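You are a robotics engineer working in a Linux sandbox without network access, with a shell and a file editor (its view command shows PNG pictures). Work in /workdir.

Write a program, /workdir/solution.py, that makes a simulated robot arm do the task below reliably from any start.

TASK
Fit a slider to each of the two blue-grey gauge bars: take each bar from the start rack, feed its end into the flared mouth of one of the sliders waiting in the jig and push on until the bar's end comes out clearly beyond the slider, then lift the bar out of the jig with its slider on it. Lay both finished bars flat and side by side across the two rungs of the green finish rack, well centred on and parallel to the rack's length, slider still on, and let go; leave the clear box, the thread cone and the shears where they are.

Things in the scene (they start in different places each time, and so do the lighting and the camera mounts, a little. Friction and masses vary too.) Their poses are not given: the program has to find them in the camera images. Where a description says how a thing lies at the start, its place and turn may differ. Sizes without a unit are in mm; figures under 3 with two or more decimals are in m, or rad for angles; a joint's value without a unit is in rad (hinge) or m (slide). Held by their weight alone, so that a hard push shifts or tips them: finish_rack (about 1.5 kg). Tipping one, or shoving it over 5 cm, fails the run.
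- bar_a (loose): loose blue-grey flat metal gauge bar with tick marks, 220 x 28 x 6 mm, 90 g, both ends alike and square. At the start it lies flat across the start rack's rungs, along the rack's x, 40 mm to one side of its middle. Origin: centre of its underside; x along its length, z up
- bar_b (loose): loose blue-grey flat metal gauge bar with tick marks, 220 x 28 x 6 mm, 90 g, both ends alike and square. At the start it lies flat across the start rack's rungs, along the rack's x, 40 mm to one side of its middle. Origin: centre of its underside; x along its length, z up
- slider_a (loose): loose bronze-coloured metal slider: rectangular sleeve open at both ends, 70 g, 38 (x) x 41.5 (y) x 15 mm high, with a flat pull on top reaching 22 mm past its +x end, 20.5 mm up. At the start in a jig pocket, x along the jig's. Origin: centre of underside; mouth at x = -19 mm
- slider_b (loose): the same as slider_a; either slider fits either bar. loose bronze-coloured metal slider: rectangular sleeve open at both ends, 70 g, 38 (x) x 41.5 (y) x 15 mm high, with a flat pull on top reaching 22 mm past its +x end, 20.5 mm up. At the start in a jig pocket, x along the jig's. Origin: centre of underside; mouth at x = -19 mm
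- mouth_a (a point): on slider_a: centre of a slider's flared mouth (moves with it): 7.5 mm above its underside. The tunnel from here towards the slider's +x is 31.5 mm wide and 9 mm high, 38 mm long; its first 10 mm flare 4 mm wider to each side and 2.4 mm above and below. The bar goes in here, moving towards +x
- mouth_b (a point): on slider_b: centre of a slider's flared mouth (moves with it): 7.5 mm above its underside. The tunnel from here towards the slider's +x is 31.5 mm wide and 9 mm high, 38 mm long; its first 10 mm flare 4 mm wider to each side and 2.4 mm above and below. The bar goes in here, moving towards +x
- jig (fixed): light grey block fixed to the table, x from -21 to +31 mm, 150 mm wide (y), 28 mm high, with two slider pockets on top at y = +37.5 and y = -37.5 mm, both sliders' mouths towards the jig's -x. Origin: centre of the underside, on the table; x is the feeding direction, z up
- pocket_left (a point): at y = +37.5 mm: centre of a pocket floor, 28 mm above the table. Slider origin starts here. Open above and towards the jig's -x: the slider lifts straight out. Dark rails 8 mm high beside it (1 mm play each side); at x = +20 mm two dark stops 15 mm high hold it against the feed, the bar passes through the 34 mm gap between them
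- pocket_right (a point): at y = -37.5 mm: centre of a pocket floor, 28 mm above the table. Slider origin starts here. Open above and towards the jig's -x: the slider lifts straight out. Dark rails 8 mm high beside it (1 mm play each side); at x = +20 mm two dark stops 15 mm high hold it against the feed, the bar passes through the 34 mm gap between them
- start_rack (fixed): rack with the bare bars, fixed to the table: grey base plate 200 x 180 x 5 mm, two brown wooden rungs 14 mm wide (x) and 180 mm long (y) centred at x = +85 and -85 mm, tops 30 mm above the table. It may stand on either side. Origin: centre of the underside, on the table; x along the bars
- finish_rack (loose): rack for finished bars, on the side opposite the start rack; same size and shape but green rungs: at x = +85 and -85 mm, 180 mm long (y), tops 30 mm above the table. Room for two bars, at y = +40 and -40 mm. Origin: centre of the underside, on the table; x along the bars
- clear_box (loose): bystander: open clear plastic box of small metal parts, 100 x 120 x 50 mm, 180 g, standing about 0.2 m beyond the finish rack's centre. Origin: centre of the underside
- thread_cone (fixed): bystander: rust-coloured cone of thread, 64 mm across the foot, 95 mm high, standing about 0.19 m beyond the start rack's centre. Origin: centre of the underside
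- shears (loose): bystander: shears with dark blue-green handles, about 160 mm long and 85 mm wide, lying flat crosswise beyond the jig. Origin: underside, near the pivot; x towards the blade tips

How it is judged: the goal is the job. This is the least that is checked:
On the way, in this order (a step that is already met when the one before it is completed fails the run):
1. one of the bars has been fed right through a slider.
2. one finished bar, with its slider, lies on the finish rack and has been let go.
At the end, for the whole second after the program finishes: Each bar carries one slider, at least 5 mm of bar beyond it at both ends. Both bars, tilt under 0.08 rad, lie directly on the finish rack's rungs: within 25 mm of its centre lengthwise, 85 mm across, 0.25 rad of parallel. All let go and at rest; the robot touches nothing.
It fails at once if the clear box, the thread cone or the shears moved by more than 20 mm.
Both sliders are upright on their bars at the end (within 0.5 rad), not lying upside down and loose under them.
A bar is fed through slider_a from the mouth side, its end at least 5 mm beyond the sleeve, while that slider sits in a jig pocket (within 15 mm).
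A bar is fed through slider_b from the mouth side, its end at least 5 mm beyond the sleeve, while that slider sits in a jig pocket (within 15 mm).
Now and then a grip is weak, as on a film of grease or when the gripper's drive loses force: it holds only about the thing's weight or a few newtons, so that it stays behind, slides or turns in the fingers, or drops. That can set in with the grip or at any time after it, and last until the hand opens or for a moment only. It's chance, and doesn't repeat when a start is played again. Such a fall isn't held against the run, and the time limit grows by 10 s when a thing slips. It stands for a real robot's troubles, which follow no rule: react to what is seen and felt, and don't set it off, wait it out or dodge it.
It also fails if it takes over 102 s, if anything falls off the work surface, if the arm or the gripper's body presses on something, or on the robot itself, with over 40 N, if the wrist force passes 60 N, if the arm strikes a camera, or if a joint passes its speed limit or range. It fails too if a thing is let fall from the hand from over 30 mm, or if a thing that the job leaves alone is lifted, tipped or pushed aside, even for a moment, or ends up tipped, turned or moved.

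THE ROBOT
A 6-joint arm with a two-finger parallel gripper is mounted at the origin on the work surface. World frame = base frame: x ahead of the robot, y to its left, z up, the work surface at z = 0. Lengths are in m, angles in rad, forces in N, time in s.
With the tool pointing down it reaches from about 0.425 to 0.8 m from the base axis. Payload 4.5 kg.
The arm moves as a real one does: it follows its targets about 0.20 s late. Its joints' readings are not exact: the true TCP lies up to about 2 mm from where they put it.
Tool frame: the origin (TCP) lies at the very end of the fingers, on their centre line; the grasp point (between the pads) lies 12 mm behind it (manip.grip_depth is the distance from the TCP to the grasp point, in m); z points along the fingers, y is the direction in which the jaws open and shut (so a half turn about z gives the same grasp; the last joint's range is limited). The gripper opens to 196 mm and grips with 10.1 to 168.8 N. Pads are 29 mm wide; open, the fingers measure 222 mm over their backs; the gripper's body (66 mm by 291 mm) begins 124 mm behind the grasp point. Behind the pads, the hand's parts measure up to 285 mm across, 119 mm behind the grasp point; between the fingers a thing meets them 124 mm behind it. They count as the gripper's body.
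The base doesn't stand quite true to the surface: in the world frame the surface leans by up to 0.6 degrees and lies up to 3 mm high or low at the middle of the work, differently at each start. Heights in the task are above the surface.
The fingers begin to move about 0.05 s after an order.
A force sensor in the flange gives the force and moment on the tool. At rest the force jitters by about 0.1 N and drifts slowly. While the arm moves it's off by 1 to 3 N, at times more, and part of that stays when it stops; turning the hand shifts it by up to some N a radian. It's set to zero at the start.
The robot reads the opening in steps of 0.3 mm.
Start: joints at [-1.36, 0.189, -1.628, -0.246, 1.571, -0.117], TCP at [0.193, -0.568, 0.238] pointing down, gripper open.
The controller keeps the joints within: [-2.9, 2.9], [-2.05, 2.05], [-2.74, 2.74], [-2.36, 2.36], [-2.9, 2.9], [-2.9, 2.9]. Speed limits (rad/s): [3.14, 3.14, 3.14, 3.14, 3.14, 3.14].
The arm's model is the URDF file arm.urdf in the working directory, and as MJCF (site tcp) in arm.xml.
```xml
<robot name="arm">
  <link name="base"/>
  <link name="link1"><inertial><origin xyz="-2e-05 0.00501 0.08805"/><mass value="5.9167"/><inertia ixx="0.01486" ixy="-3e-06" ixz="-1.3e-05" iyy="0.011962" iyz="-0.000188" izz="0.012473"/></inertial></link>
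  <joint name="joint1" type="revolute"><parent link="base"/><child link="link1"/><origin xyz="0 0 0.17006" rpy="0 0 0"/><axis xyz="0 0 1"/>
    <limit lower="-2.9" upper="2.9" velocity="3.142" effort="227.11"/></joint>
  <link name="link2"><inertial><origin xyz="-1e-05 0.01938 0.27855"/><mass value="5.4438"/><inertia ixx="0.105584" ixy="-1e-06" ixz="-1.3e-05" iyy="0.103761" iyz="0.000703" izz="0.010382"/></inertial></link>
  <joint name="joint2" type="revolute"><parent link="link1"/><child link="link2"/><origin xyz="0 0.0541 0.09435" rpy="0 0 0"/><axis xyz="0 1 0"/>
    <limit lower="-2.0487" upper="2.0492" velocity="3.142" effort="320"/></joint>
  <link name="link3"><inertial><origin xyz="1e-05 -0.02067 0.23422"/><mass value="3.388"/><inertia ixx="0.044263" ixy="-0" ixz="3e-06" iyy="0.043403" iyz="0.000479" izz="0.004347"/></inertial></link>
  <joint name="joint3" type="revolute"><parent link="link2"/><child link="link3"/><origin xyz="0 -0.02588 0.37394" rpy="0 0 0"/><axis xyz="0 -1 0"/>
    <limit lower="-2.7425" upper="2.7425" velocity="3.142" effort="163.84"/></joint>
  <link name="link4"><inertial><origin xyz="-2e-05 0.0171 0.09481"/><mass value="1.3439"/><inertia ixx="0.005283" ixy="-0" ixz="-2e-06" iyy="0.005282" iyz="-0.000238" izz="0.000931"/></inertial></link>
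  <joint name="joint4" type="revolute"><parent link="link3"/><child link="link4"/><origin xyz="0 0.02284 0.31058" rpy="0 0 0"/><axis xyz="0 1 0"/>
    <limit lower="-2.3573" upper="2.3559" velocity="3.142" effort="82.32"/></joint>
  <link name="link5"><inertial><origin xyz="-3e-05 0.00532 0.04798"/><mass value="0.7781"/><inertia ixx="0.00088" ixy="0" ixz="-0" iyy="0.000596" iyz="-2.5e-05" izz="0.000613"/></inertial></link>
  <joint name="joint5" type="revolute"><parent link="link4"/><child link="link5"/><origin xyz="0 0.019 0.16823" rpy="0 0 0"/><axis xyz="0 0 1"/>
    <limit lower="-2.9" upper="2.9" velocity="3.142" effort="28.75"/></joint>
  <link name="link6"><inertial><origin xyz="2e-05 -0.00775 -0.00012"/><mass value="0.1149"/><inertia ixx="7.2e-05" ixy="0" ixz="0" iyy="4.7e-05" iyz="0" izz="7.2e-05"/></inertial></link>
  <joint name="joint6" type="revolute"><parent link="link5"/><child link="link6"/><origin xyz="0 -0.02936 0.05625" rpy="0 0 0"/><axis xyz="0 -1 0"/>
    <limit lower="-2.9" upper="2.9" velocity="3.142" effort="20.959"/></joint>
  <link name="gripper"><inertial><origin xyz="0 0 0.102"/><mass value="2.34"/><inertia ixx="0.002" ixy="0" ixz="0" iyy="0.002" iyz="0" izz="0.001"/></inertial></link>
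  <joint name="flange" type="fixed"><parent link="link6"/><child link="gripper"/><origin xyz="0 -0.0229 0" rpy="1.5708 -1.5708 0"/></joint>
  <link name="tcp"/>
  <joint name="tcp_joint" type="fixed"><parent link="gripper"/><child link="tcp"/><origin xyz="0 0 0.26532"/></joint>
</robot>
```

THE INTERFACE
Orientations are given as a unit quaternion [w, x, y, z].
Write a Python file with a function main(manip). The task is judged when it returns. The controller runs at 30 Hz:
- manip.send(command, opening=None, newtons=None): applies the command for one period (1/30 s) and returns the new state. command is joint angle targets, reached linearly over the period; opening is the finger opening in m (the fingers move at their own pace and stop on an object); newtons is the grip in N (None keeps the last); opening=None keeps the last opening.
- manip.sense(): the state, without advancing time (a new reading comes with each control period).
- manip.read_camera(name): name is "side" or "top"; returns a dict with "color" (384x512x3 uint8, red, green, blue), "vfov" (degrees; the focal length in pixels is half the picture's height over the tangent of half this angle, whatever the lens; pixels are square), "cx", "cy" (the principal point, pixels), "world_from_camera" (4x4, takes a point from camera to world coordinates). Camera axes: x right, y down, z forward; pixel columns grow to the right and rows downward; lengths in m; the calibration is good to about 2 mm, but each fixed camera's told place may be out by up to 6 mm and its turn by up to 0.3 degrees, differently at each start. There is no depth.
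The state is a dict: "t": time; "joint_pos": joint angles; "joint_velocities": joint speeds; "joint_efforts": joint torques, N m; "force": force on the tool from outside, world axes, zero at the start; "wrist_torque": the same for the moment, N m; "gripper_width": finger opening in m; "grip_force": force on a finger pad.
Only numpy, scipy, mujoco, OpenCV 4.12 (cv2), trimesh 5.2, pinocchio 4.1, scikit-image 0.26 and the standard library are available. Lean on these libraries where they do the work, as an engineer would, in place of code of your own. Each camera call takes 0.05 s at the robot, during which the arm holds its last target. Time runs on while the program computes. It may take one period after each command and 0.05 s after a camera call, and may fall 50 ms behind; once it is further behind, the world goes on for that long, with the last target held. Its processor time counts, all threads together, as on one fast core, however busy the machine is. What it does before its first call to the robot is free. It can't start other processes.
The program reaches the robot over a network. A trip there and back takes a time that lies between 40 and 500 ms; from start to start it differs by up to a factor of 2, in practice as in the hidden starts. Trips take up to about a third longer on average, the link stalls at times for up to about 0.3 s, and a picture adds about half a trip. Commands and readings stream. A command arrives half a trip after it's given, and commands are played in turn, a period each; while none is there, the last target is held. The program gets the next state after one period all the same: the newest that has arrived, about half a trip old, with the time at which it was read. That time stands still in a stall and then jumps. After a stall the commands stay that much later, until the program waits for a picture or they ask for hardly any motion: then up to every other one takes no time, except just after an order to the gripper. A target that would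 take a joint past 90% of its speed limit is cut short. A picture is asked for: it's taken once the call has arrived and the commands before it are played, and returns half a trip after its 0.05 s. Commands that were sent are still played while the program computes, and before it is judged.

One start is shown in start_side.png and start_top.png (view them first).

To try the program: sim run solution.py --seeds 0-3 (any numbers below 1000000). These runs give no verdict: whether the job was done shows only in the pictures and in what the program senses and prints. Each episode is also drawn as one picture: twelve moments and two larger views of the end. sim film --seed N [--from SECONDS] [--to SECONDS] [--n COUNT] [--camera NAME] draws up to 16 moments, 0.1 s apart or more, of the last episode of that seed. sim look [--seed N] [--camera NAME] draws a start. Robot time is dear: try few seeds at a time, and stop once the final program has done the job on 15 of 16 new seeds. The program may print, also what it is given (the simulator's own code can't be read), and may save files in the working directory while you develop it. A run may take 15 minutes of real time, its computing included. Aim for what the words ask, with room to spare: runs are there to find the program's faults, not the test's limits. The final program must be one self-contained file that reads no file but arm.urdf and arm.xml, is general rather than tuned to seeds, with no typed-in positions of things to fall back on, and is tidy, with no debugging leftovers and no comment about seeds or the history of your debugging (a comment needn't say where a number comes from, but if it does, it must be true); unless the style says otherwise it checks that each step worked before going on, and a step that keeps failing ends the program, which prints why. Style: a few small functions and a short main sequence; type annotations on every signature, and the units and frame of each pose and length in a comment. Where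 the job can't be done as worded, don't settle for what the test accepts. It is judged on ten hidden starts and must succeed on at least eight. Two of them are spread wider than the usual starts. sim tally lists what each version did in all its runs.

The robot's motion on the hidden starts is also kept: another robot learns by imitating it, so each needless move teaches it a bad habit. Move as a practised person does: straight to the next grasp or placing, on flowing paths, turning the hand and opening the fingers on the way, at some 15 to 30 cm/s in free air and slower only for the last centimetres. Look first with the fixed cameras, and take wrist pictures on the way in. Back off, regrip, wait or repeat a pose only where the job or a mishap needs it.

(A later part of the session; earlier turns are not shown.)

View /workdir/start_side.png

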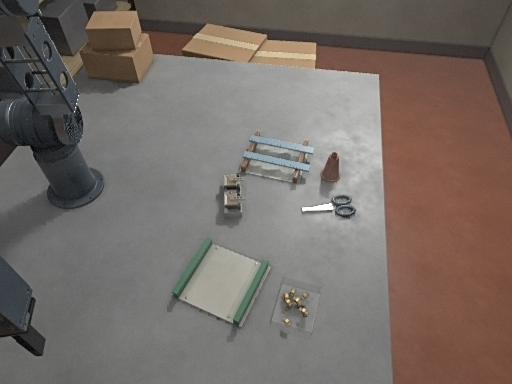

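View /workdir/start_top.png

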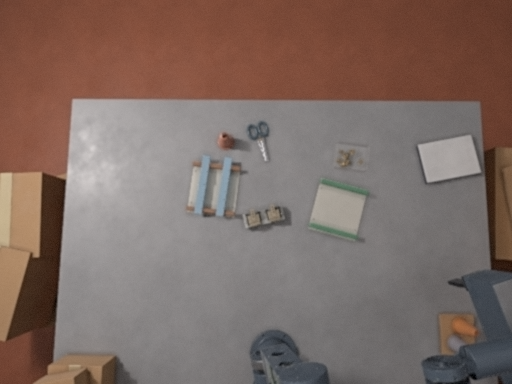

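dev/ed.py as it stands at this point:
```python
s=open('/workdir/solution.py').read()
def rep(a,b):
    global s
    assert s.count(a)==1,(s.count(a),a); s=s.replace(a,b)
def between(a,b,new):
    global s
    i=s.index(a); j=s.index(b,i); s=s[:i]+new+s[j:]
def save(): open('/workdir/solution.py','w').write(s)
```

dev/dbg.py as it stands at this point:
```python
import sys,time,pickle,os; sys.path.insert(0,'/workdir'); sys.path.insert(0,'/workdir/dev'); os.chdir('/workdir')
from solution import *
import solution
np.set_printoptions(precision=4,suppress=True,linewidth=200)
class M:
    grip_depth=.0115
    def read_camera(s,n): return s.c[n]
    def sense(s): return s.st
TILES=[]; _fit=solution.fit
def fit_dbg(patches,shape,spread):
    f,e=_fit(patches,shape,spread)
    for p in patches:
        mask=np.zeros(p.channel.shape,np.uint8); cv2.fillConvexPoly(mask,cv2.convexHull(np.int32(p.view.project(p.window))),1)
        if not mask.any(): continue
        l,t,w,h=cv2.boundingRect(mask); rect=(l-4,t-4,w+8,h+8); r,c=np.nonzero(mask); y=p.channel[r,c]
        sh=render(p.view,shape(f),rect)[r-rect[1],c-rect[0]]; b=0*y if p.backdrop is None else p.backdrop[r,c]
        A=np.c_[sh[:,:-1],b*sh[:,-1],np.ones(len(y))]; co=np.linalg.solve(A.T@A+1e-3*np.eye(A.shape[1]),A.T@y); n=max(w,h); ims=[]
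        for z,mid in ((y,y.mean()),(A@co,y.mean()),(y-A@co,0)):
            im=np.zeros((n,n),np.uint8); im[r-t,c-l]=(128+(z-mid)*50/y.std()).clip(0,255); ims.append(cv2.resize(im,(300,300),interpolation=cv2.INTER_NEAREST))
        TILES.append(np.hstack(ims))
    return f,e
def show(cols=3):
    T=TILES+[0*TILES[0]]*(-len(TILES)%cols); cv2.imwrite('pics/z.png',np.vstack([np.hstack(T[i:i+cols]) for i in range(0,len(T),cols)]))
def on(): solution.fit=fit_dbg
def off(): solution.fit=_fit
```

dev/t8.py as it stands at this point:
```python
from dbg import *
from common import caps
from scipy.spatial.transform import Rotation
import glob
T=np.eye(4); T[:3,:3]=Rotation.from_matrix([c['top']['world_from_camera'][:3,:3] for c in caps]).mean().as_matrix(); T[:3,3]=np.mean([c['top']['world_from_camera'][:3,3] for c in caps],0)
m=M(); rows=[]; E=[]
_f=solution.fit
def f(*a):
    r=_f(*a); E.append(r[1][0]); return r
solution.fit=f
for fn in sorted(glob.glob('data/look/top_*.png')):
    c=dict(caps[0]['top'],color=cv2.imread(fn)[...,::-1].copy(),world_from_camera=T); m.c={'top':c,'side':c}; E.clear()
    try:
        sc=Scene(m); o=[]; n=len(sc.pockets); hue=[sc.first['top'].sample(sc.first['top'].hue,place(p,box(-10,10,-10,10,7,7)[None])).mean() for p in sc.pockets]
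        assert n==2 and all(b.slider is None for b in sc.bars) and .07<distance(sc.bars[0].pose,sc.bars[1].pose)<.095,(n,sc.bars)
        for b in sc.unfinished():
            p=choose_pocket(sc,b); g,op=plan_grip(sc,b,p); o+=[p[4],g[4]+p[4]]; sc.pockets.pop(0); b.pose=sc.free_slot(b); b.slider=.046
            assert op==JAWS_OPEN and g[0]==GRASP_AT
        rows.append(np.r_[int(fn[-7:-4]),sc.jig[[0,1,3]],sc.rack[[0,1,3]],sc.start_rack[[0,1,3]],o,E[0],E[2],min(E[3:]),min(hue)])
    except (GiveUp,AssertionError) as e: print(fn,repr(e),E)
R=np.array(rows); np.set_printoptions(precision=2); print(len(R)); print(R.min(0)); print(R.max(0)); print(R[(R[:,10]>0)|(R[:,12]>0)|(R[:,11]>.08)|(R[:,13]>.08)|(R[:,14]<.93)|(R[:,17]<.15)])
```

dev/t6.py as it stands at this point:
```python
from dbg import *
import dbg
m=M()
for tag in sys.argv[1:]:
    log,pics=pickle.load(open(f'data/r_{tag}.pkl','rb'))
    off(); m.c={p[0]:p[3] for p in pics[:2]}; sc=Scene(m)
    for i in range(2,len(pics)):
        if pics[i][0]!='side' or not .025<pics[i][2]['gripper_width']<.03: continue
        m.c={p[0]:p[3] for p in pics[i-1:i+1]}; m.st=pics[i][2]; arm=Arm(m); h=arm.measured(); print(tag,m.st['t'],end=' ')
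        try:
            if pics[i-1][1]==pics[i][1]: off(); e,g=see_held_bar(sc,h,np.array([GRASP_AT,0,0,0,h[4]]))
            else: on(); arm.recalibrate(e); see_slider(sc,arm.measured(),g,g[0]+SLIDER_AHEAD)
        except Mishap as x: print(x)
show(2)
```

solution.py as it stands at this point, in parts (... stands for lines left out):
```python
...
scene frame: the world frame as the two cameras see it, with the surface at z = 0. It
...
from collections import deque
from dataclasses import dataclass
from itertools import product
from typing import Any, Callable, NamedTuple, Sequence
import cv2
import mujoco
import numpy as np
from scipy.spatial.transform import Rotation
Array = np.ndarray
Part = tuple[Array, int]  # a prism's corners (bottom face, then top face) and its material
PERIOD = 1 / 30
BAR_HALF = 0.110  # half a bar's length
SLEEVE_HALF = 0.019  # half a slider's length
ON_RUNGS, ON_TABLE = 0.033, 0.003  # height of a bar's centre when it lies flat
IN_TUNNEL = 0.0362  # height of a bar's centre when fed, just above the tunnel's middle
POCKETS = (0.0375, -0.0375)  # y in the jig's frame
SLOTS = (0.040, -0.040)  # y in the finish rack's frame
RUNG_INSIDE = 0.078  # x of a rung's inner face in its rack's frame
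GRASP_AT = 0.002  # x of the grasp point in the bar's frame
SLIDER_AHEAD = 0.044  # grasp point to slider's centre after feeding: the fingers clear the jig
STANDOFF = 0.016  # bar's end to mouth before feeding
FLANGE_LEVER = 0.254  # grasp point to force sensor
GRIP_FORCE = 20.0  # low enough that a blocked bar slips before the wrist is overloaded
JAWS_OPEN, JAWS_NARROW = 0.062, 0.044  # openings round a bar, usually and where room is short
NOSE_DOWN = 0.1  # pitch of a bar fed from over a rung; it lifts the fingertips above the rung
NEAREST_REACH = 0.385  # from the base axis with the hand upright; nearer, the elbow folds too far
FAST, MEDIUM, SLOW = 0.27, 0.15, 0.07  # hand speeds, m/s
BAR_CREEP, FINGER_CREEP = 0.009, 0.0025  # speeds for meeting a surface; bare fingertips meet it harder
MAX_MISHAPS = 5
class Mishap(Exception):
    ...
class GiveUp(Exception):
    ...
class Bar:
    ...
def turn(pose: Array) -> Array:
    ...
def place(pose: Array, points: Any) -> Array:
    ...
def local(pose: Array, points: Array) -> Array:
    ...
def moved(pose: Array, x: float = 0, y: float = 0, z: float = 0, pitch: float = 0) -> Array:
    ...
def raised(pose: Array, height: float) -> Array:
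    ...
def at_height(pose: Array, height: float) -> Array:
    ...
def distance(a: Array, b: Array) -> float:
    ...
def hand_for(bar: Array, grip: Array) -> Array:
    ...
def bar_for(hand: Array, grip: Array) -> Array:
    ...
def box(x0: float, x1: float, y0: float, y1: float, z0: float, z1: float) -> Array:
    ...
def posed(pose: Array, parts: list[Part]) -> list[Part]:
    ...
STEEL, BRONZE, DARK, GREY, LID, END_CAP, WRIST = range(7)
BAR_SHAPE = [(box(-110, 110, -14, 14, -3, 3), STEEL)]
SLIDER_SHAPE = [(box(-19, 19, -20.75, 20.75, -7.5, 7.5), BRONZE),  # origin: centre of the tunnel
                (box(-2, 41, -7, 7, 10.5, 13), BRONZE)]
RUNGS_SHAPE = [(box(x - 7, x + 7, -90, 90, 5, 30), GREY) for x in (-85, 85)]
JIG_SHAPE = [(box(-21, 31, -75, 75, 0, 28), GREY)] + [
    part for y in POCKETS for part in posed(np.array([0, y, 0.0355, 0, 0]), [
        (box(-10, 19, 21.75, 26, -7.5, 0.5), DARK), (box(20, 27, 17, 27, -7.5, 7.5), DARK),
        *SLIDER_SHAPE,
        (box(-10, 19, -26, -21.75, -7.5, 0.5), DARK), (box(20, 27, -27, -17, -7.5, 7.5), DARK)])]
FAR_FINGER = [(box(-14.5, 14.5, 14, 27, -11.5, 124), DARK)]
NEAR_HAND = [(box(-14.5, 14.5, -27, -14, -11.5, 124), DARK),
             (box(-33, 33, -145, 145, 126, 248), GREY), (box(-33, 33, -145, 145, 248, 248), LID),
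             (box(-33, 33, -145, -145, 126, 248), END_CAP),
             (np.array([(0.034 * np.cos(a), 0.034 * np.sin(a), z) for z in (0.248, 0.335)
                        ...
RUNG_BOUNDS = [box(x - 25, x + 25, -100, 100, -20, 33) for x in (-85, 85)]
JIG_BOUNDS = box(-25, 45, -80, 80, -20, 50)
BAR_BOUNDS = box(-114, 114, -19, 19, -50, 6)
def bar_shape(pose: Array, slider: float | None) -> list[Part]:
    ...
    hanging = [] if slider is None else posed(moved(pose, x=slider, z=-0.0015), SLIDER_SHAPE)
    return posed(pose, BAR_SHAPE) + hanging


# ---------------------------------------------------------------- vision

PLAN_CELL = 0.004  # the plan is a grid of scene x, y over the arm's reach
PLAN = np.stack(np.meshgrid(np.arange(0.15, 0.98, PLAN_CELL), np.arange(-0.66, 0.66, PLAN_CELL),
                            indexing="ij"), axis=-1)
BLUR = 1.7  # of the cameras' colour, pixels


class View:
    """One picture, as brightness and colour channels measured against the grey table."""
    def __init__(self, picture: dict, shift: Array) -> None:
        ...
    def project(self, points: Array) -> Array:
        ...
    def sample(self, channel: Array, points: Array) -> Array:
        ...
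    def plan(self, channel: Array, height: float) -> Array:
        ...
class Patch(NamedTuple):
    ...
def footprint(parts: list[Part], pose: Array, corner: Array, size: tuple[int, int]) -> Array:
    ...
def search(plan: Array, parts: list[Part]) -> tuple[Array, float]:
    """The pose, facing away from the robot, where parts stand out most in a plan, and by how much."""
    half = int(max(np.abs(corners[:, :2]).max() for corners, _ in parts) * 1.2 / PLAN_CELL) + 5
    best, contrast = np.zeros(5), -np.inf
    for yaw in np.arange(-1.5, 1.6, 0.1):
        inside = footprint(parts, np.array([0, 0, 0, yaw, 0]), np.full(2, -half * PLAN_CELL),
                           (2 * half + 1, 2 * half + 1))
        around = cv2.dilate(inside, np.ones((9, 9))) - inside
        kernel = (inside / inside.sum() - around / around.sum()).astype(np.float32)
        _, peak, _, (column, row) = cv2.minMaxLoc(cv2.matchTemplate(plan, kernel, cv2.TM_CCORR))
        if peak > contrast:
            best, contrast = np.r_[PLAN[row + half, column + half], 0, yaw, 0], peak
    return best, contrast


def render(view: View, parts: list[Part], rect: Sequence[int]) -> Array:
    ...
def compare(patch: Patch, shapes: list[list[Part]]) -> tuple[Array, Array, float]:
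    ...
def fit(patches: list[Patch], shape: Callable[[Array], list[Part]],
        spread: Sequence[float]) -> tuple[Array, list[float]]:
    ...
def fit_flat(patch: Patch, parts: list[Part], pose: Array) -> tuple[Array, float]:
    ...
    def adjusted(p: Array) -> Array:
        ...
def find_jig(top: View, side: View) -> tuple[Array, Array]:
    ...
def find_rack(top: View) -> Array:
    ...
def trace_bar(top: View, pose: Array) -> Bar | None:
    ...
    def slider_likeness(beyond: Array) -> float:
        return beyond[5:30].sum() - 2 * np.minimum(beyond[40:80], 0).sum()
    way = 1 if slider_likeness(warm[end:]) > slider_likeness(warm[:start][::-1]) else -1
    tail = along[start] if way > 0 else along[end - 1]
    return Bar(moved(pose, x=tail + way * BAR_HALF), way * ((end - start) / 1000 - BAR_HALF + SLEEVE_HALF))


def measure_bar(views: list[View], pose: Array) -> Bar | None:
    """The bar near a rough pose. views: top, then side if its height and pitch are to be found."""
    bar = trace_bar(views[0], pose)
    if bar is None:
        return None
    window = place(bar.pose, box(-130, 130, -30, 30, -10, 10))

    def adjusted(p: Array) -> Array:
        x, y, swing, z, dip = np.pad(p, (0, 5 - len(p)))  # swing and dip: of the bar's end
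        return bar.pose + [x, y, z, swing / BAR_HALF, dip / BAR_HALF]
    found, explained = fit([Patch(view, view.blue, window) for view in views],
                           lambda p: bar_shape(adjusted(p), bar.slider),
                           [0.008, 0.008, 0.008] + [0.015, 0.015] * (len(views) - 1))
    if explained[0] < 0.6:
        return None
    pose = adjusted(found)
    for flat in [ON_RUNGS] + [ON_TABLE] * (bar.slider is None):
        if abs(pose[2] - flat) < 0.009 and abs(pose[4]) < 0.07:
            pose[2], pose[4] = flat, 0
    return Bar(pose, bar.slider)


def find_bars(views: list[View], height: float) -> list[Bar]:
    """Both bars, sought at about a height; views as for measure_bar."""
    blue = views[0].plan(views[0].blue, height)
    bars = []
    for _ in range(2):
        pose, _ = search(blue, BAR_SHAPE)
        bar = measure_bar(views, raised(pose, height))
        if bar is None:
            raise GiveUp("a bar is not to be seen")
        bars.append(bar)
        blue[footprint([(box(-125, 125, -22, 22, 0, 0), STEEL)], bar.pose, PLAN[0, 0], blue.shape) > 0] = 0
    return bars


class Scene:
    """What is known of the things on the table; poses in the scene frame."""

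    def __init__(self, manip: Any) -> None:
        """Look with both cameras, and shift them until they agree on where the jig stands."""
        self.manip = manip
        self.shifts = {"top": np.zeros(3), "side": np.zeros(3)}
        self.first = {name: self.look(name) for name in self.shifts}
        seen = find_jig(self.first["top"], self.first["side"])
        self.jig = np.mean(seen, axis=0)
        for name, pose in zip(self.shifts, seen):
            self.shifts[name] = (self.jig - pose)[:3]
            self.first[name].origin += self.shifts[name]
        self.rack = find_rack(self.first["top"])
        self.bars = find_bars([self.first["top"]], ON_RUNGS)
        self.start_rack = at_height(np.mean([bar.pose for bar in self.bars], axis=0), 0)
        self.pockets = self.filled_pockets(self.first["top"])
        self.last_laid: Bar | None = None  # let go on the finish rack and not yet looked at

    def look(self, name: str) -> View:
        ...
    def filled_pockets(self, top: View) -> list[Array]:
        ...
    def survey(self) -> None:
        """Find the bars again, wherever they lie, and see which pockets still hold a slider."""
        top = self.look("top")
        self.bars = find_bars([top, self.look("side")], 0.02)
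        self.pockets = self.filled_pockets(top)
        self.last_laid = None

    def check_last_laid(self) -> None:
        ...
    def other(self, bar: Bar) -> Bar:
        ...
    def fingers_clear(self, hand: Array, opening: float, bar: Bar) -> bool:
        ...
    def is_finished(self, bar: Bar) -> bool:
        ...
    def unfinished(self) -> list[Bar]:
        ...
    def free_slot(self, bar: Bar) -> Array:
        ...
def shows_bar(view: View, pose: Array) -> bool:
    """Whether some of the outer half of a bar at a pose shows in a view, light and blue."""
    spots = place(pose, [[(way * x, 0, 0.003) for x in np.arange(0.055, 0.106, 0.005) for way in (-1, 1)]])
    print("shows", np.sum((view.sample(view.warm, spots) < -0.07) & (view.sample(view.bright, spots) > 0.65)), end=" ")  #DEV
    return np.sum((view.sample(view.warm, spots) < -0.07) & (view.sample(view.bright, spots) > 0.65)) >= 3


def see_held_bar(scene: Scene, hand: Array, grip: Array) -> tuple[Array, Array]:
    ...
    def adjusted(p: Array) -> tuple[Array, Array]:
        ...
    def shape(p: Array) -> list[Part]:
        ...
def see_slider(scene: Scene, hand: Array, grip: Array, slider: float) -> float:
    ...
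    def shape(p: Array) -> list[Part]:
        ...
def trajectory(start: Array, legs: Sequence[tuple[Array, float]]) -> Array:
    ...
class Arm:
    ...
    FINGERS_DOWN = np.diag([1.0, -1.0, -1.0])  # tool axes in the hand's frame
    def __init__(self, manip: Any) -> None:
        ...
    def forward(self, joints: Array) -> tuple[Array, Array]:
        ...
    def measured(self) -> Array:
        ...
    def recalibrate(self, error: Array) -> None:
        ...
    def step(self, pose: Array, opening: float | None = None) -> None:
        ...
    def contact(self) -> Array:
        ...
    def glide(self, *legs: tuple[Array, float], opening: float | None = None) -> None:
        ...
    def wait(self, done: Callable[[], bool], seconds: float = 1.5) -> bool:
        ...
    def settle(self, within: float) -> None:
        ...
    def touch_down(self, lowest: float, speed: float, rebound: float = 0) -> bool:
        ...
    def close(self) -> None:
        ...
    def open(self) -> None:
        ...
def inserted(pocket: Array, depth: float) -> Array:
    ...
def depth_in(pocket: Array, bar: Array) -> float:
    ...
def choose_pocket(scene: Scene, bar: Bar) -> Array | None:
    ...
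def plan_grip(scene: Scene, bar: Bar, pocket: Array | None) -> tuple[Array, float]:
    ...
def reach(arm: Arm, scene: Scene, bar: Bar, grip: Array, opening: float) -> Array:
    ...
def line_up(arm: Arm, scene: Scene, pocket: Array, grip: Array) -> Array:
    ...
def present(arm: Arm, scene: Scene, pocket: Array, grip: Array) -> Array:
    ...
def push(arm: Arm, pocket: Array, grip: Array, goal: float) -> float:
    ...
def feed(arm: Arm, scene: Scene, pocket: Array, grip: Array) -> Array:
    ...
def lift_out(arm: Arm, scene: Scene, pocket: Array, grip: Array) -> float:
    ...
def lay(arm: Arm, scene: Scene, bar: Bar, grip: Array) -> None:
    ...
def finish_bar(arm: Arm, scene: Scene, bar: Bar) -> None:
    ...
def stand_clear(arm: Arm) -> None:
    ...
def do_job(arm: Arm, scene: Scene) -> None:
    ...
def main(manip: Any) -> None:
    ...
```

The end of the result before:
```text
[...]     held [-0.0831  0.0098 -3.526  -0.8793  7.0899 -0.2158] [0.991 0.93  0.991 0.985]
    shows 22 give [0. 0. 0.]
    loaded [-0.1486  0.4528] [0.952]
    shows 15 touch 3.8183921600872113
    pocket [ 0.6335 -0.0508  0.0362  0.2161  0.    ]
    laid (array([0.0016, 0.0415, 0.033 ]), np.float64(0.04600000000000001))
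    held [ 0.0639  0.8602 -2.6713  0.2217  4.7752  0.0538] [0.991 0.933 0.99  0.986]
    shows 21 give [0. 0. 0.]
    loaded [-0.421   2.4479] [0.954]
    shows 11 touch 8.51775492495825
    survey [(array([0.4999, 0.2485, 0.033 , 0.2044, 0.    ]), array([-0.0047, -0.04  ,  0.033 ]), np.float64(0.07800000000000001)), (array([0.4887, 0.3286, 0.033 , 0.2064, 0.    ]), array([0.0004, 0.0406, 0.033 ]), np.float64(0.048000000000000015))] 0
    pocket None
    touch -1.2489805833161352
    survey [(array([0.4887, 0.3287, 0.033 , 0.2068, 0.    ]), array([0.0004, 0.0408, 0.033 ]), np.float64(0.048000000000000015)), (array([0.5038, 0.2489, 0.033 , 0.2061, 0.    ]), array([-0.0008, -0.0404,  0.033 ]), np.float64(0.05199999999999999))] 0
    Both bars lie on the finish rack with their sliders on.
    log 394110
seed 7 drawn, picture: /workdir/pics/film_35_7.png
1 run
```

```bash
cd /workdir/dev; python - <<'E'
from ed import *
rep("[[(way * x, 0, 0.003) for x in np.arange(0.055, 0.106, 0.005) for way in (-1, 1)]]","[[(x, y, 0.003) for x in np.arange(-0.105, 0.106, 0.005) if abs(x) > 0.05]\n                         for y in (-0.009, 0)]")
rep("np.arange(-0.66, 0.66, PLAN_CELL)","np.arange(-0.72, 0.72, PLAN_CELL)")
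rep("half = int(max(np.abs(corners[:, :2]).max() for corners, _ in parts) * 1.2 / PLAN_CELL) + 5","half = int(max(np.hypot(*corners[:, :2].T).max() for corners, _ in parts) / PLAN_CELL) + 5")
between("def measure_bar(","class Scene",'''def measure_bar(views: list[View], pose: Array) -> Bar | None:
    """The bar near a rough pose. views: top, then side if its height and pitch are to be found too."""
    bar = trace_bar(views[0], pose)
    if bar is None:
        return None
    window = place(bar.pose, box(-130, 130, -30, 30, -10, 10))

    def adjusted(p: Array) -> Array:
        x, y, swing, z, dip = np.pad(p, (0, 5 - len(p)))  # swing and dip: of the bar's end
        return bar.pose + [x, y, z, swing / BAR_HALF, dip / BAR_HALF]
    found, explained = fit([Patch(view, view.blue, window) for view in views],
                           lambda p: bar_shape(adjusted(p), bar.slider),
                           [0.008, 0.008, 0.008] + [0.015, 0.015] * (len(views) - 1))
    pose = adjusted(found)
    if bar.slider is None and pose[2] < ON_TABLE + 0.009 and abs(pose[4]) < 0.07:
        pose[2], pose[4] = ON_TABLE, 0
    return Bar(pose, bar.slider) if explained[0] > 0.6 else None


def spans_rungs(rack: Array, bar: Array) -> bool:
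    """Whether, seen from above, a bar at a pose reaches over both rungs of a rack."""
    ends = local(rack, place(bar, [(-BAR_HALF, 0, 0), (BAR_HALF, 0, 0)]))
    return bool(ends[0, 0] < -RUNG_INSIDE and ends[1, 0] > RUNG_INSIDE and np.abs(ends[:, 1]).max() < 0.09)


def find_bars(top: View, side: View, racks: list[Array] | None) -> list[Bar]:
    """Both bars. One that spans none of the racks has its height found; racks is None if both lie on one."""
    blue = top.plan(top.blue, ON_RUNGS)
    bars = []
    for _ in range(2):
        pose, _ = search(blue, BAR_SHAPE)
        blue[footprint([(box(-150, 150, -24, 24, 0, 0), STEEL)], pose, PLAN[0, 0], blue.shape) > 0] = 0
        bar = measure_bar([top], at_height(pose, ON_RUNGS))
        if bar and racks and not any(spans_rungs(rack, bar.pose) for rack in racks):
            lower = bar.pose[:3] + (bar.pose[:3] - top.origin) * 0.015 / top.origin[2]  # on the same line of sight
            bar = measure_bar([top, side], np.r_[lower, bar.pose[3:]])
        if bar is None:
            raise GiveUp("a bar is not to be seen")
        bars.append(bar)
    return bars


''')
rep('find_bars([self.first["top"]], ON_RUNGS)','find_bars(self.first["top"], self.first["side"], None)')
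rep('''        self.bars = find_bars([top, self.look("side")], 0.02)
        self.pockets = self.filled_pockets(top)
        self.last_laid = None
''','''        self.bars = find_bars(top, self.look("side"), [self.start_rack, self.rack])
        self.pockets = self.filled_pockets(top)
        self.last_laid = None
        for bar, pocket in product(self.bars, self.pockets):  # an end only just inside a slider looks bare
            end = local(pocket, place(bar.pose, [BAR_HALF, 0, 0]))
            if bar.slider is None and np.all(np.abs(end) < [SLEEVE_HALF, 0.008, 0.012]):
                bar.slider = BAR_HALF - end[0]
''')
save()
E
cd ..; T="$(ls data/r_*.pkl | cut -c8-13)"; python dev/t6.py $T | grep -o "shows [0-9]*" | sort | uniq -c | sort -k3 -n | head -5
cat > dev/t9.py <<'E'
from dbg import *
m=M()
for tag in sys.argv[1:]:
    log,pics=pickle.load(open(f'data/r_{tag}.pkl','rb'))
    m.c={p[0]:p[3] for p in pics[:2]}; sc=Scene(m)
    for i in range(3,len(pics)):
        if pics[i][0]=='side' and pics[i-1][1]==pics[i][1] and pics[i][2]['gripper_width']>.04:
            m.c={p[0]:p[3] for p in pics[i-1:i+1]}; sc.survey()
            print(tag,pics[i][2]['t'],len(sc.pockets),[('done' if sc.is_finished(b) else (b.pose,b.slider)) for b in sc.bars])
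E
python dev/t9.py $T; OMP_NUM_THREADS=1 python dev/t8.py | head -4; grep -v '#DEV' solution.py | sed -n '1,2000p' > /tmp/clean.py; wc /tmp/clean.py; sed -n '/^class Scene/,$p' /tmp/clean.py
```

```text
      1 shows 5
      3 shows 7
      4 shows 8
      3 shows 9
      1 shows 10
394110 30.8167 0 [(array([0.5007, 0.2491, 0.033 , 0.1995, 0.    ]), np.float64(0.07600000000000001)), 'done']
394110 42.2583 0 ['done', 'done']
402442 33.0083 0 ['done', 'done']
403875 33.6917 0 ['done', 'done']
405292 31.4583 0 ['done', 'done']
412780 35.1083 0 ['done', 'done']
413203 13.8583 2 [(array([ 0.5543,  0.334 ,  0.033 , -0.2251,  0.    ]), None), (array([ 0.5315, -0.138 ,  0.003 ,  0.1366,  0.    ]), None)]
413203 36.4917 1 [(array([ 0.5535,  0.3328,  0.033 , -0.2304,  0.    ]), None), 'done']
413203 52.5917 0 [(array([ 0.5066, -0.104 ,  0.0054,  0.435 , -0.0134]), np.float64(0.04600000000000001)), 'done']
413203 63.775 0 ['done', 'done']
414050 30.4333 0 ['done', 'done']
414273 32.2333 0 ['done', 'done']
415510 33.175 0 ['done', 'done']
418088 24.8833 1 [(array([0.3702, 0.3513, 0.033 , 0.0721, 0.    ]), None), 'done']
418088 41.4667 0 ['done', 'done']
421584 31.0333 1 [(array([ 0.4909,  0.1117,  0.0275,  0.5309, -0.2155]), np.float64(0.04100000000000001)), 'done']
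421584 43.3583 1 [(array([ 0.493 ,  0.1119,  0.0311,  0.5454, -0.2429]), np.float64(0.03900000000000001)), 'done']
421584 56.4 0 ['done', 'done']
423706 31.7167 0 ['done', 'done']
424915 31.3083 0 ['done', 'done']
440678 34.3083 0 ['done', 'done']
450299 35.0917 0 ['done', 'done']
450961 9.125 2 [(array([ 0.523 ,  0.3017,  0.033 , -0.0954,  0.    ]), None), (array([ 0.4985,  0.2246,  0.033 , -0.0786,  0.    ]), None)]
450961 38.4083 0 ['done', 'done']
100
[100.     0.47  -0.14  -0.6    0.4   -0.43  -0.31   0.36  -0.43  -0.31   0.     0.     0.     0.     0.93   0.93   0.91   0.16]
[199.     0.72   0.15   0.52   0.64   0.45   0.31   0.64   0.43   0.33   0.1    0.15   0.1    0.13   0.99   0.98   0.97   0.25]
[[106.     0.48  -0.03   0.14   0.59   0.19  -0.15   0.54  -0.32   0.     0.     0.15   0.     0.1    0.99   0.96   0.96   0.19]
  847  5481 42289 /tmp/clean.py
class Scene:
    """What is known of the things on the table; poses in the scene frame."""

    def __init__(self, manip: Any) -> None:
        """Look with both cameras, and shift them until they agree on where the jig stands."""
        self.manip = manip
        self.shifts = {"top": np.zeros(3), "side": np.zeros(3)}
        self.first = {name: self.look(name) for name in self.shifts}
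        seen = find_jig(self.first["top"], self.first["side"])
        self.jig = np.mean(seen, axis=0)
        for name, pose in zip(self.shifts, seen):
            self.shifts[name] = (self.jig - pose)[:3]
            self.first[name].origin += self.shifts[name]
        self.rack = find_rack(self.first["top"])
        self.bars = find_bars(self.first["top"], self.first["side"], None)
        self.start_rack = at_height(np.mean([bar.pose for bar in self.bars], axis=0), 0)
        self.pockets = self.filled_pockets(self.first["top"])
        self.last_laid: Bar | None = None  # let go on the finish rack and not yet looked at

    def look(self, name: str) -> View:
        return View(self.manip.read_camera(name), self.shifts[name])

    def filled_pockets(self, top: View) -> list[Array]:
        """Poses of the tunnels of the sliders still in the jig, the one nearer the finish rack first."""
        pockets = sorted((moved(self.jig, y=y, z=IN_TUNNEL) for y in POCKETS),
                         key=lambda pocket: distance(pocket, self.rack))
        spots = box(-10, 10, -10, 10, 7, 7)[None]
        return [pocket for pocket in pockets if top.sample(top.hue, place(pocket, spots)).mean() > 0.11]

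    def survey(self) -> None:
        """Find the bars again, wherever they lie, and see which pockets still hold a slider."""
        top = self.look("top")
        self.bars = find_bars(top, self.look("side"), [self.start_rack, self.rack])
        self.pockets = self.filled_pockets(top)
        self.last_laid = None
        for bar, pocket in product(self.bars, self.pockets):  # an end only just inside a slider looks bare
            end = local(pocket, place(bar.pose, [BAR_HALF, 0, 0]))
            if bar.slider is None and np.all(np.abs(end) < [SLEEVE_HALF, 0.008, 0.012]):
                bar.slider = BAR_HALF - end[0]

    def check_last_laid(self) -> None:
        """Once the arm has left the finish rack, see that the bar just let go there lies properly."""
        if self.last_laid is not None:
            seen = measure_bar([self.look("top")], self.last_laid.pose)
            if seen is None or not self.is_finished(seen):
                raise Mishap("the finished bar does not lie properly on the rack")
            self.last_laid = None

    def other(self, bar: Bar) -> Bar:
        return next(each for each in self.bars if each is not bar)

    def fingers_clear(self, hand: Array, opening: float, bar: Bar) -> bool:
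        """Whether the fingertips of a hand that works on a bar miss the rungs, the jig and the other bar."""
        across = opening / 2 + np.array([0, 0.014])
        tips = place(hand, [(x, y, -0.012) for x in (-0.015, 0, 0.015) for y in (*across, *-across)])
        things = [(rack, bounds) for rack in (self.start_rack, self.rack) for bounds in RUNG_BOUNDS]
        things += [(self.jig, JIG_BOUNDS), (self.other(bar).pose, BAR_BOUNDS)]
        return not any(np.all((local(pose, tips) > bounds[0]) & (local(pose, tips) < bounds[6]), axis=1).any()
                       for pose, bounds in things)

    def is_finished(self, bar: Bar) -> bool:
        """Whether a bar lies squarely in a place on the finish rack, its slider between the rungs."""
        if bar.slider is None:
            return False
        centre = local(self.rack, bar.pose[:3])
        slider = local(self.rack, place(bar.pose, [bar.slider, 0, 0]))
        return bool(np.all(np.abs(np.abs(centre) - [0, SLOTS[0], ON_RUNGS]) < [0.016, 0.014, 0.012])
                    and abs(np.sin(bar.pose[3] - self.rack[3])) < 0.12
                    and abs(slider[0]) + SLEEVE_HALF < RUNG_INSIDE - 0.002)

    def unfinished(self) -> list[Bar]:
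        """The bars still to be worked on: one with a slider first, else the one nearer the jig."""
        return sorted((bar for bar in self.bars if not self.is_finished(bar)),
                      key=lambda bar: (bar.slider is None, distance(bar.pose, self.jig)))

    def free_slot(self, bar: Bar) -> Array:
        """The pose for a bar on the finish rack: clear of the other bar, else far from the jig."""
        other = self.other(bar)
        return max((moved(self.rack, y=y, z=ON_RUNGS) for y in SLOTS),
                   key=lambda slot: (min(distance(slot, other.pose), 0.1), distance(slot, self.jig)))


def shows_bar(view: View, pose: Array) -> bool:
    """Whether some of the outer half of a bar at a pose shows in a view, light and blue."""
    spots = place(pose, [[(x, y, 0.003) for x in np.arange(-0.105, 0.106, 0.005) if abs(x) > 0.05]
                         for y in (-0.009, 0)])
    return np.sum((view.sample(view.warm, spots) < -0.07) & (view.sample(view.bright, spots) > 0.65)) >= 3


def see_held_bar(scene: Scene, hand: Array, grip: Array) -> tuple[Array, Array]:
    """Look at the hand with a bare bar; returns how far (x, y) it is from its supposed pose, and its grip.

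    An error in height is put down to the grip: the hand's own height is seen less well than the bar's.
    """
    top, side = scene.look("top"), scene.look("side")
    expected = bar_for(hand, grip)

    def adjusted(p: Array) -> tuple[Array, Array]:
        x, y, z, along, up, dip = p  # the bar's shift, the hand's on the bar, the dip of the bar's end
        new_grip = grip + [along, 0, up, 0, -dip / BAR_HALF]
        return hand_for(expected + [x, y, z, 0, dip / BAR_HALF], new_grip), new_grip

    def shape(p: Array) -> list[Part]:
        new_hand, new_grip = adjusted(p)
        return posed(new_hand, FAR_FINGER) + bar_shape(bar_for(new_hand, new_grip), None) + posed(new_hand, NEAR_HAND)
    front, rear = (place(expected, box(x0, x1, -30, 30, -3, 3)) for x0, x1 in ((15, 135), (-90, -15)))
    body = place(hand, np.vstack([box(-52, 52, -145, -145, 105, 265), box(0, 32, -30, 14, -20, 0)]))
    found, explained = fit([Patch(side, side.warm, front, scene.first["side"].warm),
                            Patch(side, side.shade, body, scene.first["side"].shade),
                            Patch(side, side.warm, rear, scene.first["side"].warm),
                            Patch(top, top.warm, front, scene.first["top"].warm)],
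                           shape, [0.007, 0.005, 0.002, 0.008, 0.004, 0.002])
    seen, grip = adjusted(found)
    if (min(explained[:2]) < 0.5 or not shows_bar(side, bar_for(seen, grip))
            or grip[0] > 0.025 or abs(found[5]) > 0.008):
        raise Mishap("the bar has slipped in the fingers")
    return (seen - hand)[:2], grip + [0, 0, hand[2] - seen[2], 0, 0]


def see_slider(scene: Scene, hand: Array, grip: Array, slider: float) -> float:
    """The slider's x on the held bar, expected near a given x; the bar must not have slipped."""
    side = scene.look("side")
    expected = bar_for(hand, grip)

    def shape(p: Array) -> list[Part]:
        slid, dip = p
        bar = moved(expected, x=slid, pitch=dip / BAR_HALF)
        return posed(hand, FAR_FINGER) + bar_shape(bar, slider - slid) + posed(hand, NEAR_HAND)
    window = place(expected, box(-130, 130, -26, 26, -12, 12))
    found, explained = fit([Patch(side, side.warm, window)], shape, [0.008, 0.008])
    if explained[0] < 0.6 or not shows_bar(side, expected) or abs(found[0]) > 0.012 or abs(found[1]) > 0.008:
        raise Mishap("the bar has not come up level with its slider on")
    return slider - found[0]


# ---------------------------------------------------------------- motion

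def trajectory(start: Array, legs: Sequence[tuple[Array, float]]) -> Array:
    """One pose per period through (pose, speed) legs, corners rounded; long legs arc round the base."""
    poses = [start]
    for goal, speed in legs:
        here = poses[-1]
        here_xy, goal_xy = complex(*here[:2]), complex(*goal[:2])
        arc = distance(here, goal) > 0.15
        span = abs(np.log(goal_xy / here_xy)) * (abs(here_xy) + abs(goal_xy)) / 2 if arc else distance(here, goal)
        seconds = max(np.hypot(span, goal[2] - here[2]) / speed, np.abs(goal - here)[3:].max() / 1.0)
        share = np.linspace(0, 1, int(seconds / PERIOD) + 2)[1:]
        leg = here + np.outer(share, goal - here)
        if arc:
            xy = here_xy * (goal_xy / here_xy) ** share
            leg[:, 0], leg[:, 1] = xy.real, xy.imag
        poses.extend(leg)
    window = np.hanning(21 if distance(start, poses[-1]) > 0.15 else 13)[1:-1]
    padded = np.pad(poses, ((len(window) - 2, len(window) - 1), (0, 0)), mode="edge")
    return np.stack([np.convolve(column, window / window.sum(), "valid") for column in padded.T], axis=1)


class Arm:
    """Streams hand poses (scene frame) to the robot and watches the grip and the wrist force."""

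    FINGERS_DOWN = np.diag([1.0, -1.0, -1.0])  # tool axes in the hand's frame

    def __init__(self, manip: Any) -> None:
        self.manip = manip
        self.model = mujoco.MjModel.from_xml_path("arm.xml")
        self.data = mujoco.MjData(self.model)
        self.state = manip.sense()
        self.joints = np.array(self.state["joint_pos"])
        self.offset = np.zeros(3)  # a point in the scene frame minus the same point in the arm's
        self.target = self.measured()
        self.forces = deque([self.state["force"]], maxlen=30)
        self.holding = False

    def forward(self, joints: Array) -> tuple[Array, Array]:
        """TCP position (arm's frame) and the hand's rotation."""
        self.data.qpos[:] = joints
        mujoco.mj_kinematics(self.model, self.data)
        mujoco.mj_comPos(self.model, self.data)
        return self.data.site_xpos[0].copy(), self.data.site_xmat[0].reshape(3, 3) @ self.FINGERS_DOWN

    def measured(self) -> Array:
        """The hand's pose by the newest joint readings."""
        tcp, rotation = self.forward(self.manip.sense()["joint_pos"])
        return np.r_[tcp + rotation[:, 2] * self.manip.grip_depth + self.offset,
                     Rotation.from_matrix(rotation).as_euler("ZYX")[:2]]

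    def recalibrate(self, error: Array) -> None:
        """Take in that the hand was seen this far (x, y) from where its joints put it."""
        self.offset = self.offset + np.r_[error, 0]
        self.target = self.target + np.r_[error, 0, 0, 0]

    def step(self, pose: Array, opening: float | None = None) -> None:
        """Command a hand pose for one period."""
        wanted = turn(pose)
        goal = pose[:3] - self.offset - wanted[:, 2] * self.manip.grip_depth
        joints, jacobian = self.joints, np.zeros((6, 6))
        for _ in range(3):
            tcp, rotation = self.forward(joints)
            mujoco.mj_jacSite(self.model, self.data, jacobian[:3], jacobian[3:], 0)
            error = np.r_[goal - tcp, Rotation.from_matrix(wanted @ rotation.T).as_rotvec()]
            joints = joints + np.linalg.solve(jacobian, error)
        if np.any(np.abs(joints) > self.model.jnt_range[:, 1] - 0.02) or np.abs(joints - self.joints).max() > 0.09:
            raise GiveUp("a pose is out of the arm's reach")
        self.joints, self.target = joints, pose
        self.state = self.manip.send(joints, opening, None if opening is None else GRIP_FORCE)
        self.forces.append(self.state["force"])
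        if self.holding and self.state["gripper_width"] < 0.022:
            self.holding = False
            raise Mishap("the bar has slipped out of the fingers")

    def contact(self) -> Array:
        """How far the wrist force (world axes) has just risen above its level over the last second."""
        return self.forces[-1] - np.median(self.forces, axis=0)

    def glide(self, *legs: tuple[Array, float], opening: float | None = None) -> None:
        """Move through (pose, speed) legs in one flowing motion."""
        for index, pose in enumerate(trajectory(self.target, legs)):
            self.step(pose, opening if index == 0 else None)

    def wait(self, done: Callable[[], bool], seconds: float = 1.5) -> bool:
        """Hold the target until a condition is met; false if the time runs out."""
        for _ in range(int(seconds / PERIOD)):
            if done():
                return True
            self.step(self.target)
        return done()

    def settle(self, within: float) -> None:
        """Let the lagging arm come within a distance of its target."""
        self.wait(lambda: np.linalg.norm((self.measured() - self.target)[:3]) < within)

    def touch_down(self, lowest: float, speed: float, rebound: float = 0) -> bool:
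        """Creep down until something is met, then aim a rebound above that; false if a height comes first."""
        read_at = None
        while self.contact()[2] < 3.5:
            if self.target[2] <= lowest:
                if not self.wait(lambda: self.contact()[2] >= 3.5, 0.3):
                    return False
                break
            link_alive, read_at = self.state["t"] != read_at, self.state["t"]
            self.step(raised(self.target, -speed * PERIOD * link_alive))
        self.step(at_height(self.target, self.measured()[2] + rebound))
        return True

    def close(self) -> None:
        self.step(self.target, 0.0)
        self.wait(lambda: self.state["gripper_width"] < 0.0295)
        self.wait(lambda: self.state["grip_force"] > GRIP_FORCE / 2, 0.2)
        if not 0.026 < self.state["gripper_width"] < 0.030:
            raise Mishap("the fingers have not closed on a bar")
        self.holding = True

    def open(self) -> None:
        self.holding = False
        self.step(self.target, JAWS_OPEN)
        if not self.wait(lambda: self.state["gripper_width"] > 0.034):
            raise GiveUp("the gripper does not open")


# ---------------------------------------------------------------- steps

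def inserted(pocket: Array, depth: float) -> Array:
    """The pose of a bar, pitched like the pocket's pose, whose end is a depth past the slider's mouth."""
    end = moved(moved(pocket, pitch=-pocket[4]), x=depth - SLEEVE_HALF, pitch=pocket[4])
    return moved(end, x=-BAR_HALF)


def depth_in(pocket: Array, bar: Array) -> float:
    """How far the end of a bar at a pose is past the mouth of the slider in a pocket."""
    return float(local(pocket, place(bar, [BAR_HALF, 0, 0]))[0]) + SLEEVE_HALF


def choose_pocket(scene: Scene, bar: Bar) -> Array | None:
    """The pocket a bar is to be fed at, pitched as the bar must be; None if it is past that stage."""
    if bar.slider is not None:
        slider = moved(bar.pose, x=bar.slider)
        return next((pocket for pocket in scene.pockets if distance(pocket, slider) < 0.02), None)
    if not scene.pockets:
        raise GiveUp("a bar has no slider, and none is left in the jig")
    pocket = scene.pockets[0]
    lane = (inserted(pocket, depth) for depth in np.arange(-STANDOFF - 0.01, 0.09, 0.01))
    clear = all(scene.fingers_clear(hand, 0.034, bar) for hand in lane)
    return pocket if clear else moved(pocket, pitch=NOSE_DOWN)


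def plan_grip(scene: Scene, bar: Bar, pocket: Array | None) -> tuple[Array, float]:
    """The hand's pose in a bar's frame, and the opening to come with.

    The hand leans just enough to reach the bar where it lies and where it is to be fed.
    """
    way = 1 if bar.slider is None else np.sign(bar.slider)
    best = GRASP_AT if bar.slider is None else min(GRASP_AT, abs(bar.slider) - SLIDER_AHEAD)
    feeding = [inserted(pocket, -STANDOFF)] if bar.slider is None else []
    nose_down = feeding[0][4] if feeding else 0.0
    for back, opening in product(np.arange(0, 0.05, 0.01), (JAWS_OPEN, JAWS_NARROW)):
        grip = np.array([way * (best - back), 0, 0.002 if nose_down else -0.002, 0, -nose_down])
        for pose in [bar.pose, *feeding]:
            x, y, _ = place(pose, grip[:3])
            reach_per_lean = 0.33 * max(np.cos(pose[3] - np.arctan2(y, x)), 0.5)
            grip[4] = max(grip[4], (NEAREST_REACH - np.hypot(x, y)) / reach_per_lean - pose[4])
        if scene.fingers_clear(hand_for(bar.pose, grip), opening, bar):
            return grip, opening
    raise GiveUp("there is no room for the fingers beside a bar")


def reach(arm: Arm, scene: Scene, bar: Bar, grip: Array, opening: float) -> Array:
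    """Bring the open fingers round a bar; returns the grip, corrected if the table stops them short."""
    hand = hand_for(bar.pose, grip)
    tips_below = arm.manip.grip_depth + 0.0145 * abs(hand[4])  # of the grasp point
    by_a_plate = min(distance(hand, scene.rack), distance(hand, scene.start_rack)) < 0.16
    stop = at_height(hand, max(hand[2], tips_below + 0.008 + 0.005 * by_a_plate))
    rise = [(at_height(arm.target, 0.095), MEDIUM)] if arm.target[2] < 0.09 else []
    arm.glide(*rise, (at_height(hand, 0.10), FAST), (raised(stop, 0.018), MEDIUM), (stop, SLOW), opening=opening)
    if stop[2] > hand[2] + 0.001 and arm.touch_down(hand[2], FINGER_CREEP, rebound=0.0012):
        return np.r_[local(bar.pose, at_height(hand, tips_below + 0.0012)[:3]), grip[3:]]
    return grip


def line_up(arm: Arm, scene: Scene, pocket: Array, grip: Array) -> Array:
    """Measure hand and bar before the mouth, again after a large correction; returns the grip.

    A bar that has slipped too far, or keeps slipping, is lowered to the table to be taken anew.
    """
    try:
        for _ in range(3):
            arm.settle(0.0015)
            error, grip = see_held_bar(scene, arm.target, grip)
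            arm.recalibrate(error)
            bar = bar_for(arm.target, grip)
            if abs(place(bar, [BAR_HALF, 0, 0])[2] - pocket[2]) < 0.0045 and abs(bar[4] - pocket[4]) < 0.03:
                return grip
            arm.glide((hand_for(inserted(pocket, -STANDOFF), grip), SLOW))
        raise Mishap("the bar keeps slipping in the fingers")
    except Mishap:
        if pocket[4] == 0:  # else it is just above a rung already
            arm.glide((at_height(arm.target, 0.021), SLOW))
            arm.settle(0.002)
        raise


def present(arm: Arm, scene: Scene, pocket: Array, grip: Array) -> Array:
    """Carry a bare bar, above the cone's height, to just before a mouth; returns the grip seen there."""
    hand = hand_for(inserted(pocket, -STANDOFF), grip)
    arm.glide((at_height(arm.target, 0.105), MEDIUM), (at_height(hand, 0.095), FAST),
              (raised(hand, 0.012), MEDIUM), (hand, SLOW))
    return line_up(arm, scene, pocket, grip)


def push(arm: Arm, pocket: Array, grip: Array, goal: float) -> float:
    """Push the held bar to a depth past the mouth, yielding to side forces; returns the depth reached."""
    now = depth_in(pocket, bar_for(arm.target, grip))
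    stages = [(-0.004, 0.05), (0.012, 0.03), (goal, 0.08)] if now < 0 else [(now, 0.03), (goal, 0.04)]
    legs = [(hand_for(inserted(pocket, depth), grip), speed) for depth, speed in stages]
    rest_force, rest_moment, axes = arm.state["force"], arm.state["wrist_torque"], turn(pocket)
    give = np.zeros(3)  # pocket's axes
    for pose in trajectory(arm.target, legs):
        force = (arm.state["force"] - rest_force) @ axes
        sideways = (arm.state["wrist_torque"] - rest_moment) @ axes[:, 0] / FLANGE_LEVER
        if force[0] < -7:
            arm.step(moved(arm.measured(), x=-0.002))
            break
        give += np.array([0, np.sign(sideways) * (abs(sideways) > 1.2), force[2] > 2.5]) * 0.003 * PERIOD
        arm.step(pose + np.r_[axes @ give, 0, 0])
    pocket[:3] += axes @ give
    return depth_in(pocket, bar_for(arm.target, grip))


def feed(arm: Arm, scene: Scene, pocket: Array, grip: Array) -> Array:
    """Feed the bar through the slider; if it stops at the mouth, back off and look again. Returns the grip."""
    for _ in range(4):
        goal = BAR_HALF - grip[0] - SLIDER_AHEAD + SLEEVE_HALF
        depth = push(arm, pocket, grip, goal)
        if depth > goal - 0.01:
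            return grip
        if depth < 0.008:
            arm.glide((hand_for(inserted(pocket, -STANDOFF), grip), SLOW))
            grip = line_up(arm, scene, pocket, grip)
        else:
            arm.wait(lambda: False, 0.4)
    raise GiveUp("the bar keeps jamming in the slider")


def lift_out(arm: Arm, scene: Scene, pocket: Array, grip: Array) -> float:
    """Begin to lift a fed bar and see that it comes up level; returns its slider's x on it."""
    fed = arm.target
    bar = bar_for(fed, grip)
    arm.glide((hand_for(raised(moved(bar, pitch=-bar[4]), 0.014 - 0.07 * pocket[4]), grip), SLOW))
    arm.settle(0.002)
    try:
        return see_slider(scene, arm.target, grip, BAR_HALF + SLEEVE_HALF - depth_in(pocket, bar))
    except Mishap:
        arm.glide((raised(fed, 0.001), SLOW))
        arm.settle(0.002)
        raise


def lay(arm: Arm, scene: Scene, bar: Bar, grip: Array) -> None:
    """Carry a bar with its slider to the finish rack, set it down across the rungs and let go."""
    slot = scene.free_slot(bar)
    way = np.sign(bar.slider)
    set_back = max(abs(bar.slider) - 0.050, 0)  # keeps the slider clear of the rung
    bar.pose = moved(slot, x=-way * set_back)
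    hand = hand_for(bar.pose, grip)
    arm.glide((at_height(arm.target, 0.073 + grip[2]), MEDIUM), (raised(hand, 0.035), FAST),
              (raised(hand, 0.015), MEDIUM), (raised(hand, 0.006), SLOW))
    if not arm.touch_down(hand[2] - 0.009, BAR_CREEP):
        raise Mishap("the bar has not met the finish rack's rungs")
    if set_back > 0.010:  # let the rung push the slider back along the bar
        landed = arm.target
        arm.glide((raised(landed, 0.002), SLOW))
        pushed, centred = (landed + moved(slot, x=way * x) - bar.pose for x in (0.005, -0.003))
        arm.glide((raised(pushed, 0.002), 0.03))
        arm.glide((raised(centred, 0.002), 0.03), (centred, BAR_CREEP))
        bar.pose, bar.slider = moved(slot, x=-way * 0.003), way * 0.054
    arm.open()
    scene.last_laid = bar


def finish_bar(arm: Arm, scene: Scene, bar: Bar) -> None:
    """Take one bar from wherever it lies, fit its slider if need be, and lay it on the finish rack."""
    pocket = choose_pocket(scene, bar)
    grip = reach(arm, scene, bar, *plan_grip(scene, bar, pocket))
    scene.check_last_laid()
    arm.settle(0.003)
    arm.close()
    if bar.slider is None:
        grip = present(arm, scene, pocket, grip)
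    if pocket is not None:
        grip = feed(arm, scene, pocket, grip)
        bar.slider = lift_out(arm, scene, pocket, grip)
        scene.pockets = [other for other in scene.pockets if distance(other, pocket) > 0.04]
    lay(arm, scene, bar, grip)


def stand_clear(arm: Arm) -> None:
    """Let go, rise and swing to the nearer side, out of both cameras' view of the work."""
    arm.open()
    aside = np.array([0.22, np.copysign(0.43, arm.target[1]), 0.17, 0, 0])
    arm.glide((at_height(arm.target, max(arm.target[2], 0.11)), MEDIUM), (aside, FAST))


def do_job(arm: Arm, scene: Scene) -> None:
    """Work until a look at the table shows both bars finished."""
    for _ in range(MAX_MISHAPS + 1):
        try:
            for bar in scene.unfinished():
                finish_bar(arm, scene, bar)
        except Mishap as mishap:
            print(f"{arm.state['t']:.1f} s: {mishap}")
        stand_clear(arm)
        scene.survey()
        if not scene.unfinished():
            return
    raise GiveUp("too many mishaps")


def main(manip: Any) -> None:
    try:
        do_job(Arm(manip), Scene(manip))
        print("Both bars lie on the finish rack with their sliders on.")
    except GiveUp as reason:
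        print(f"Stopped: {reason}.")
```

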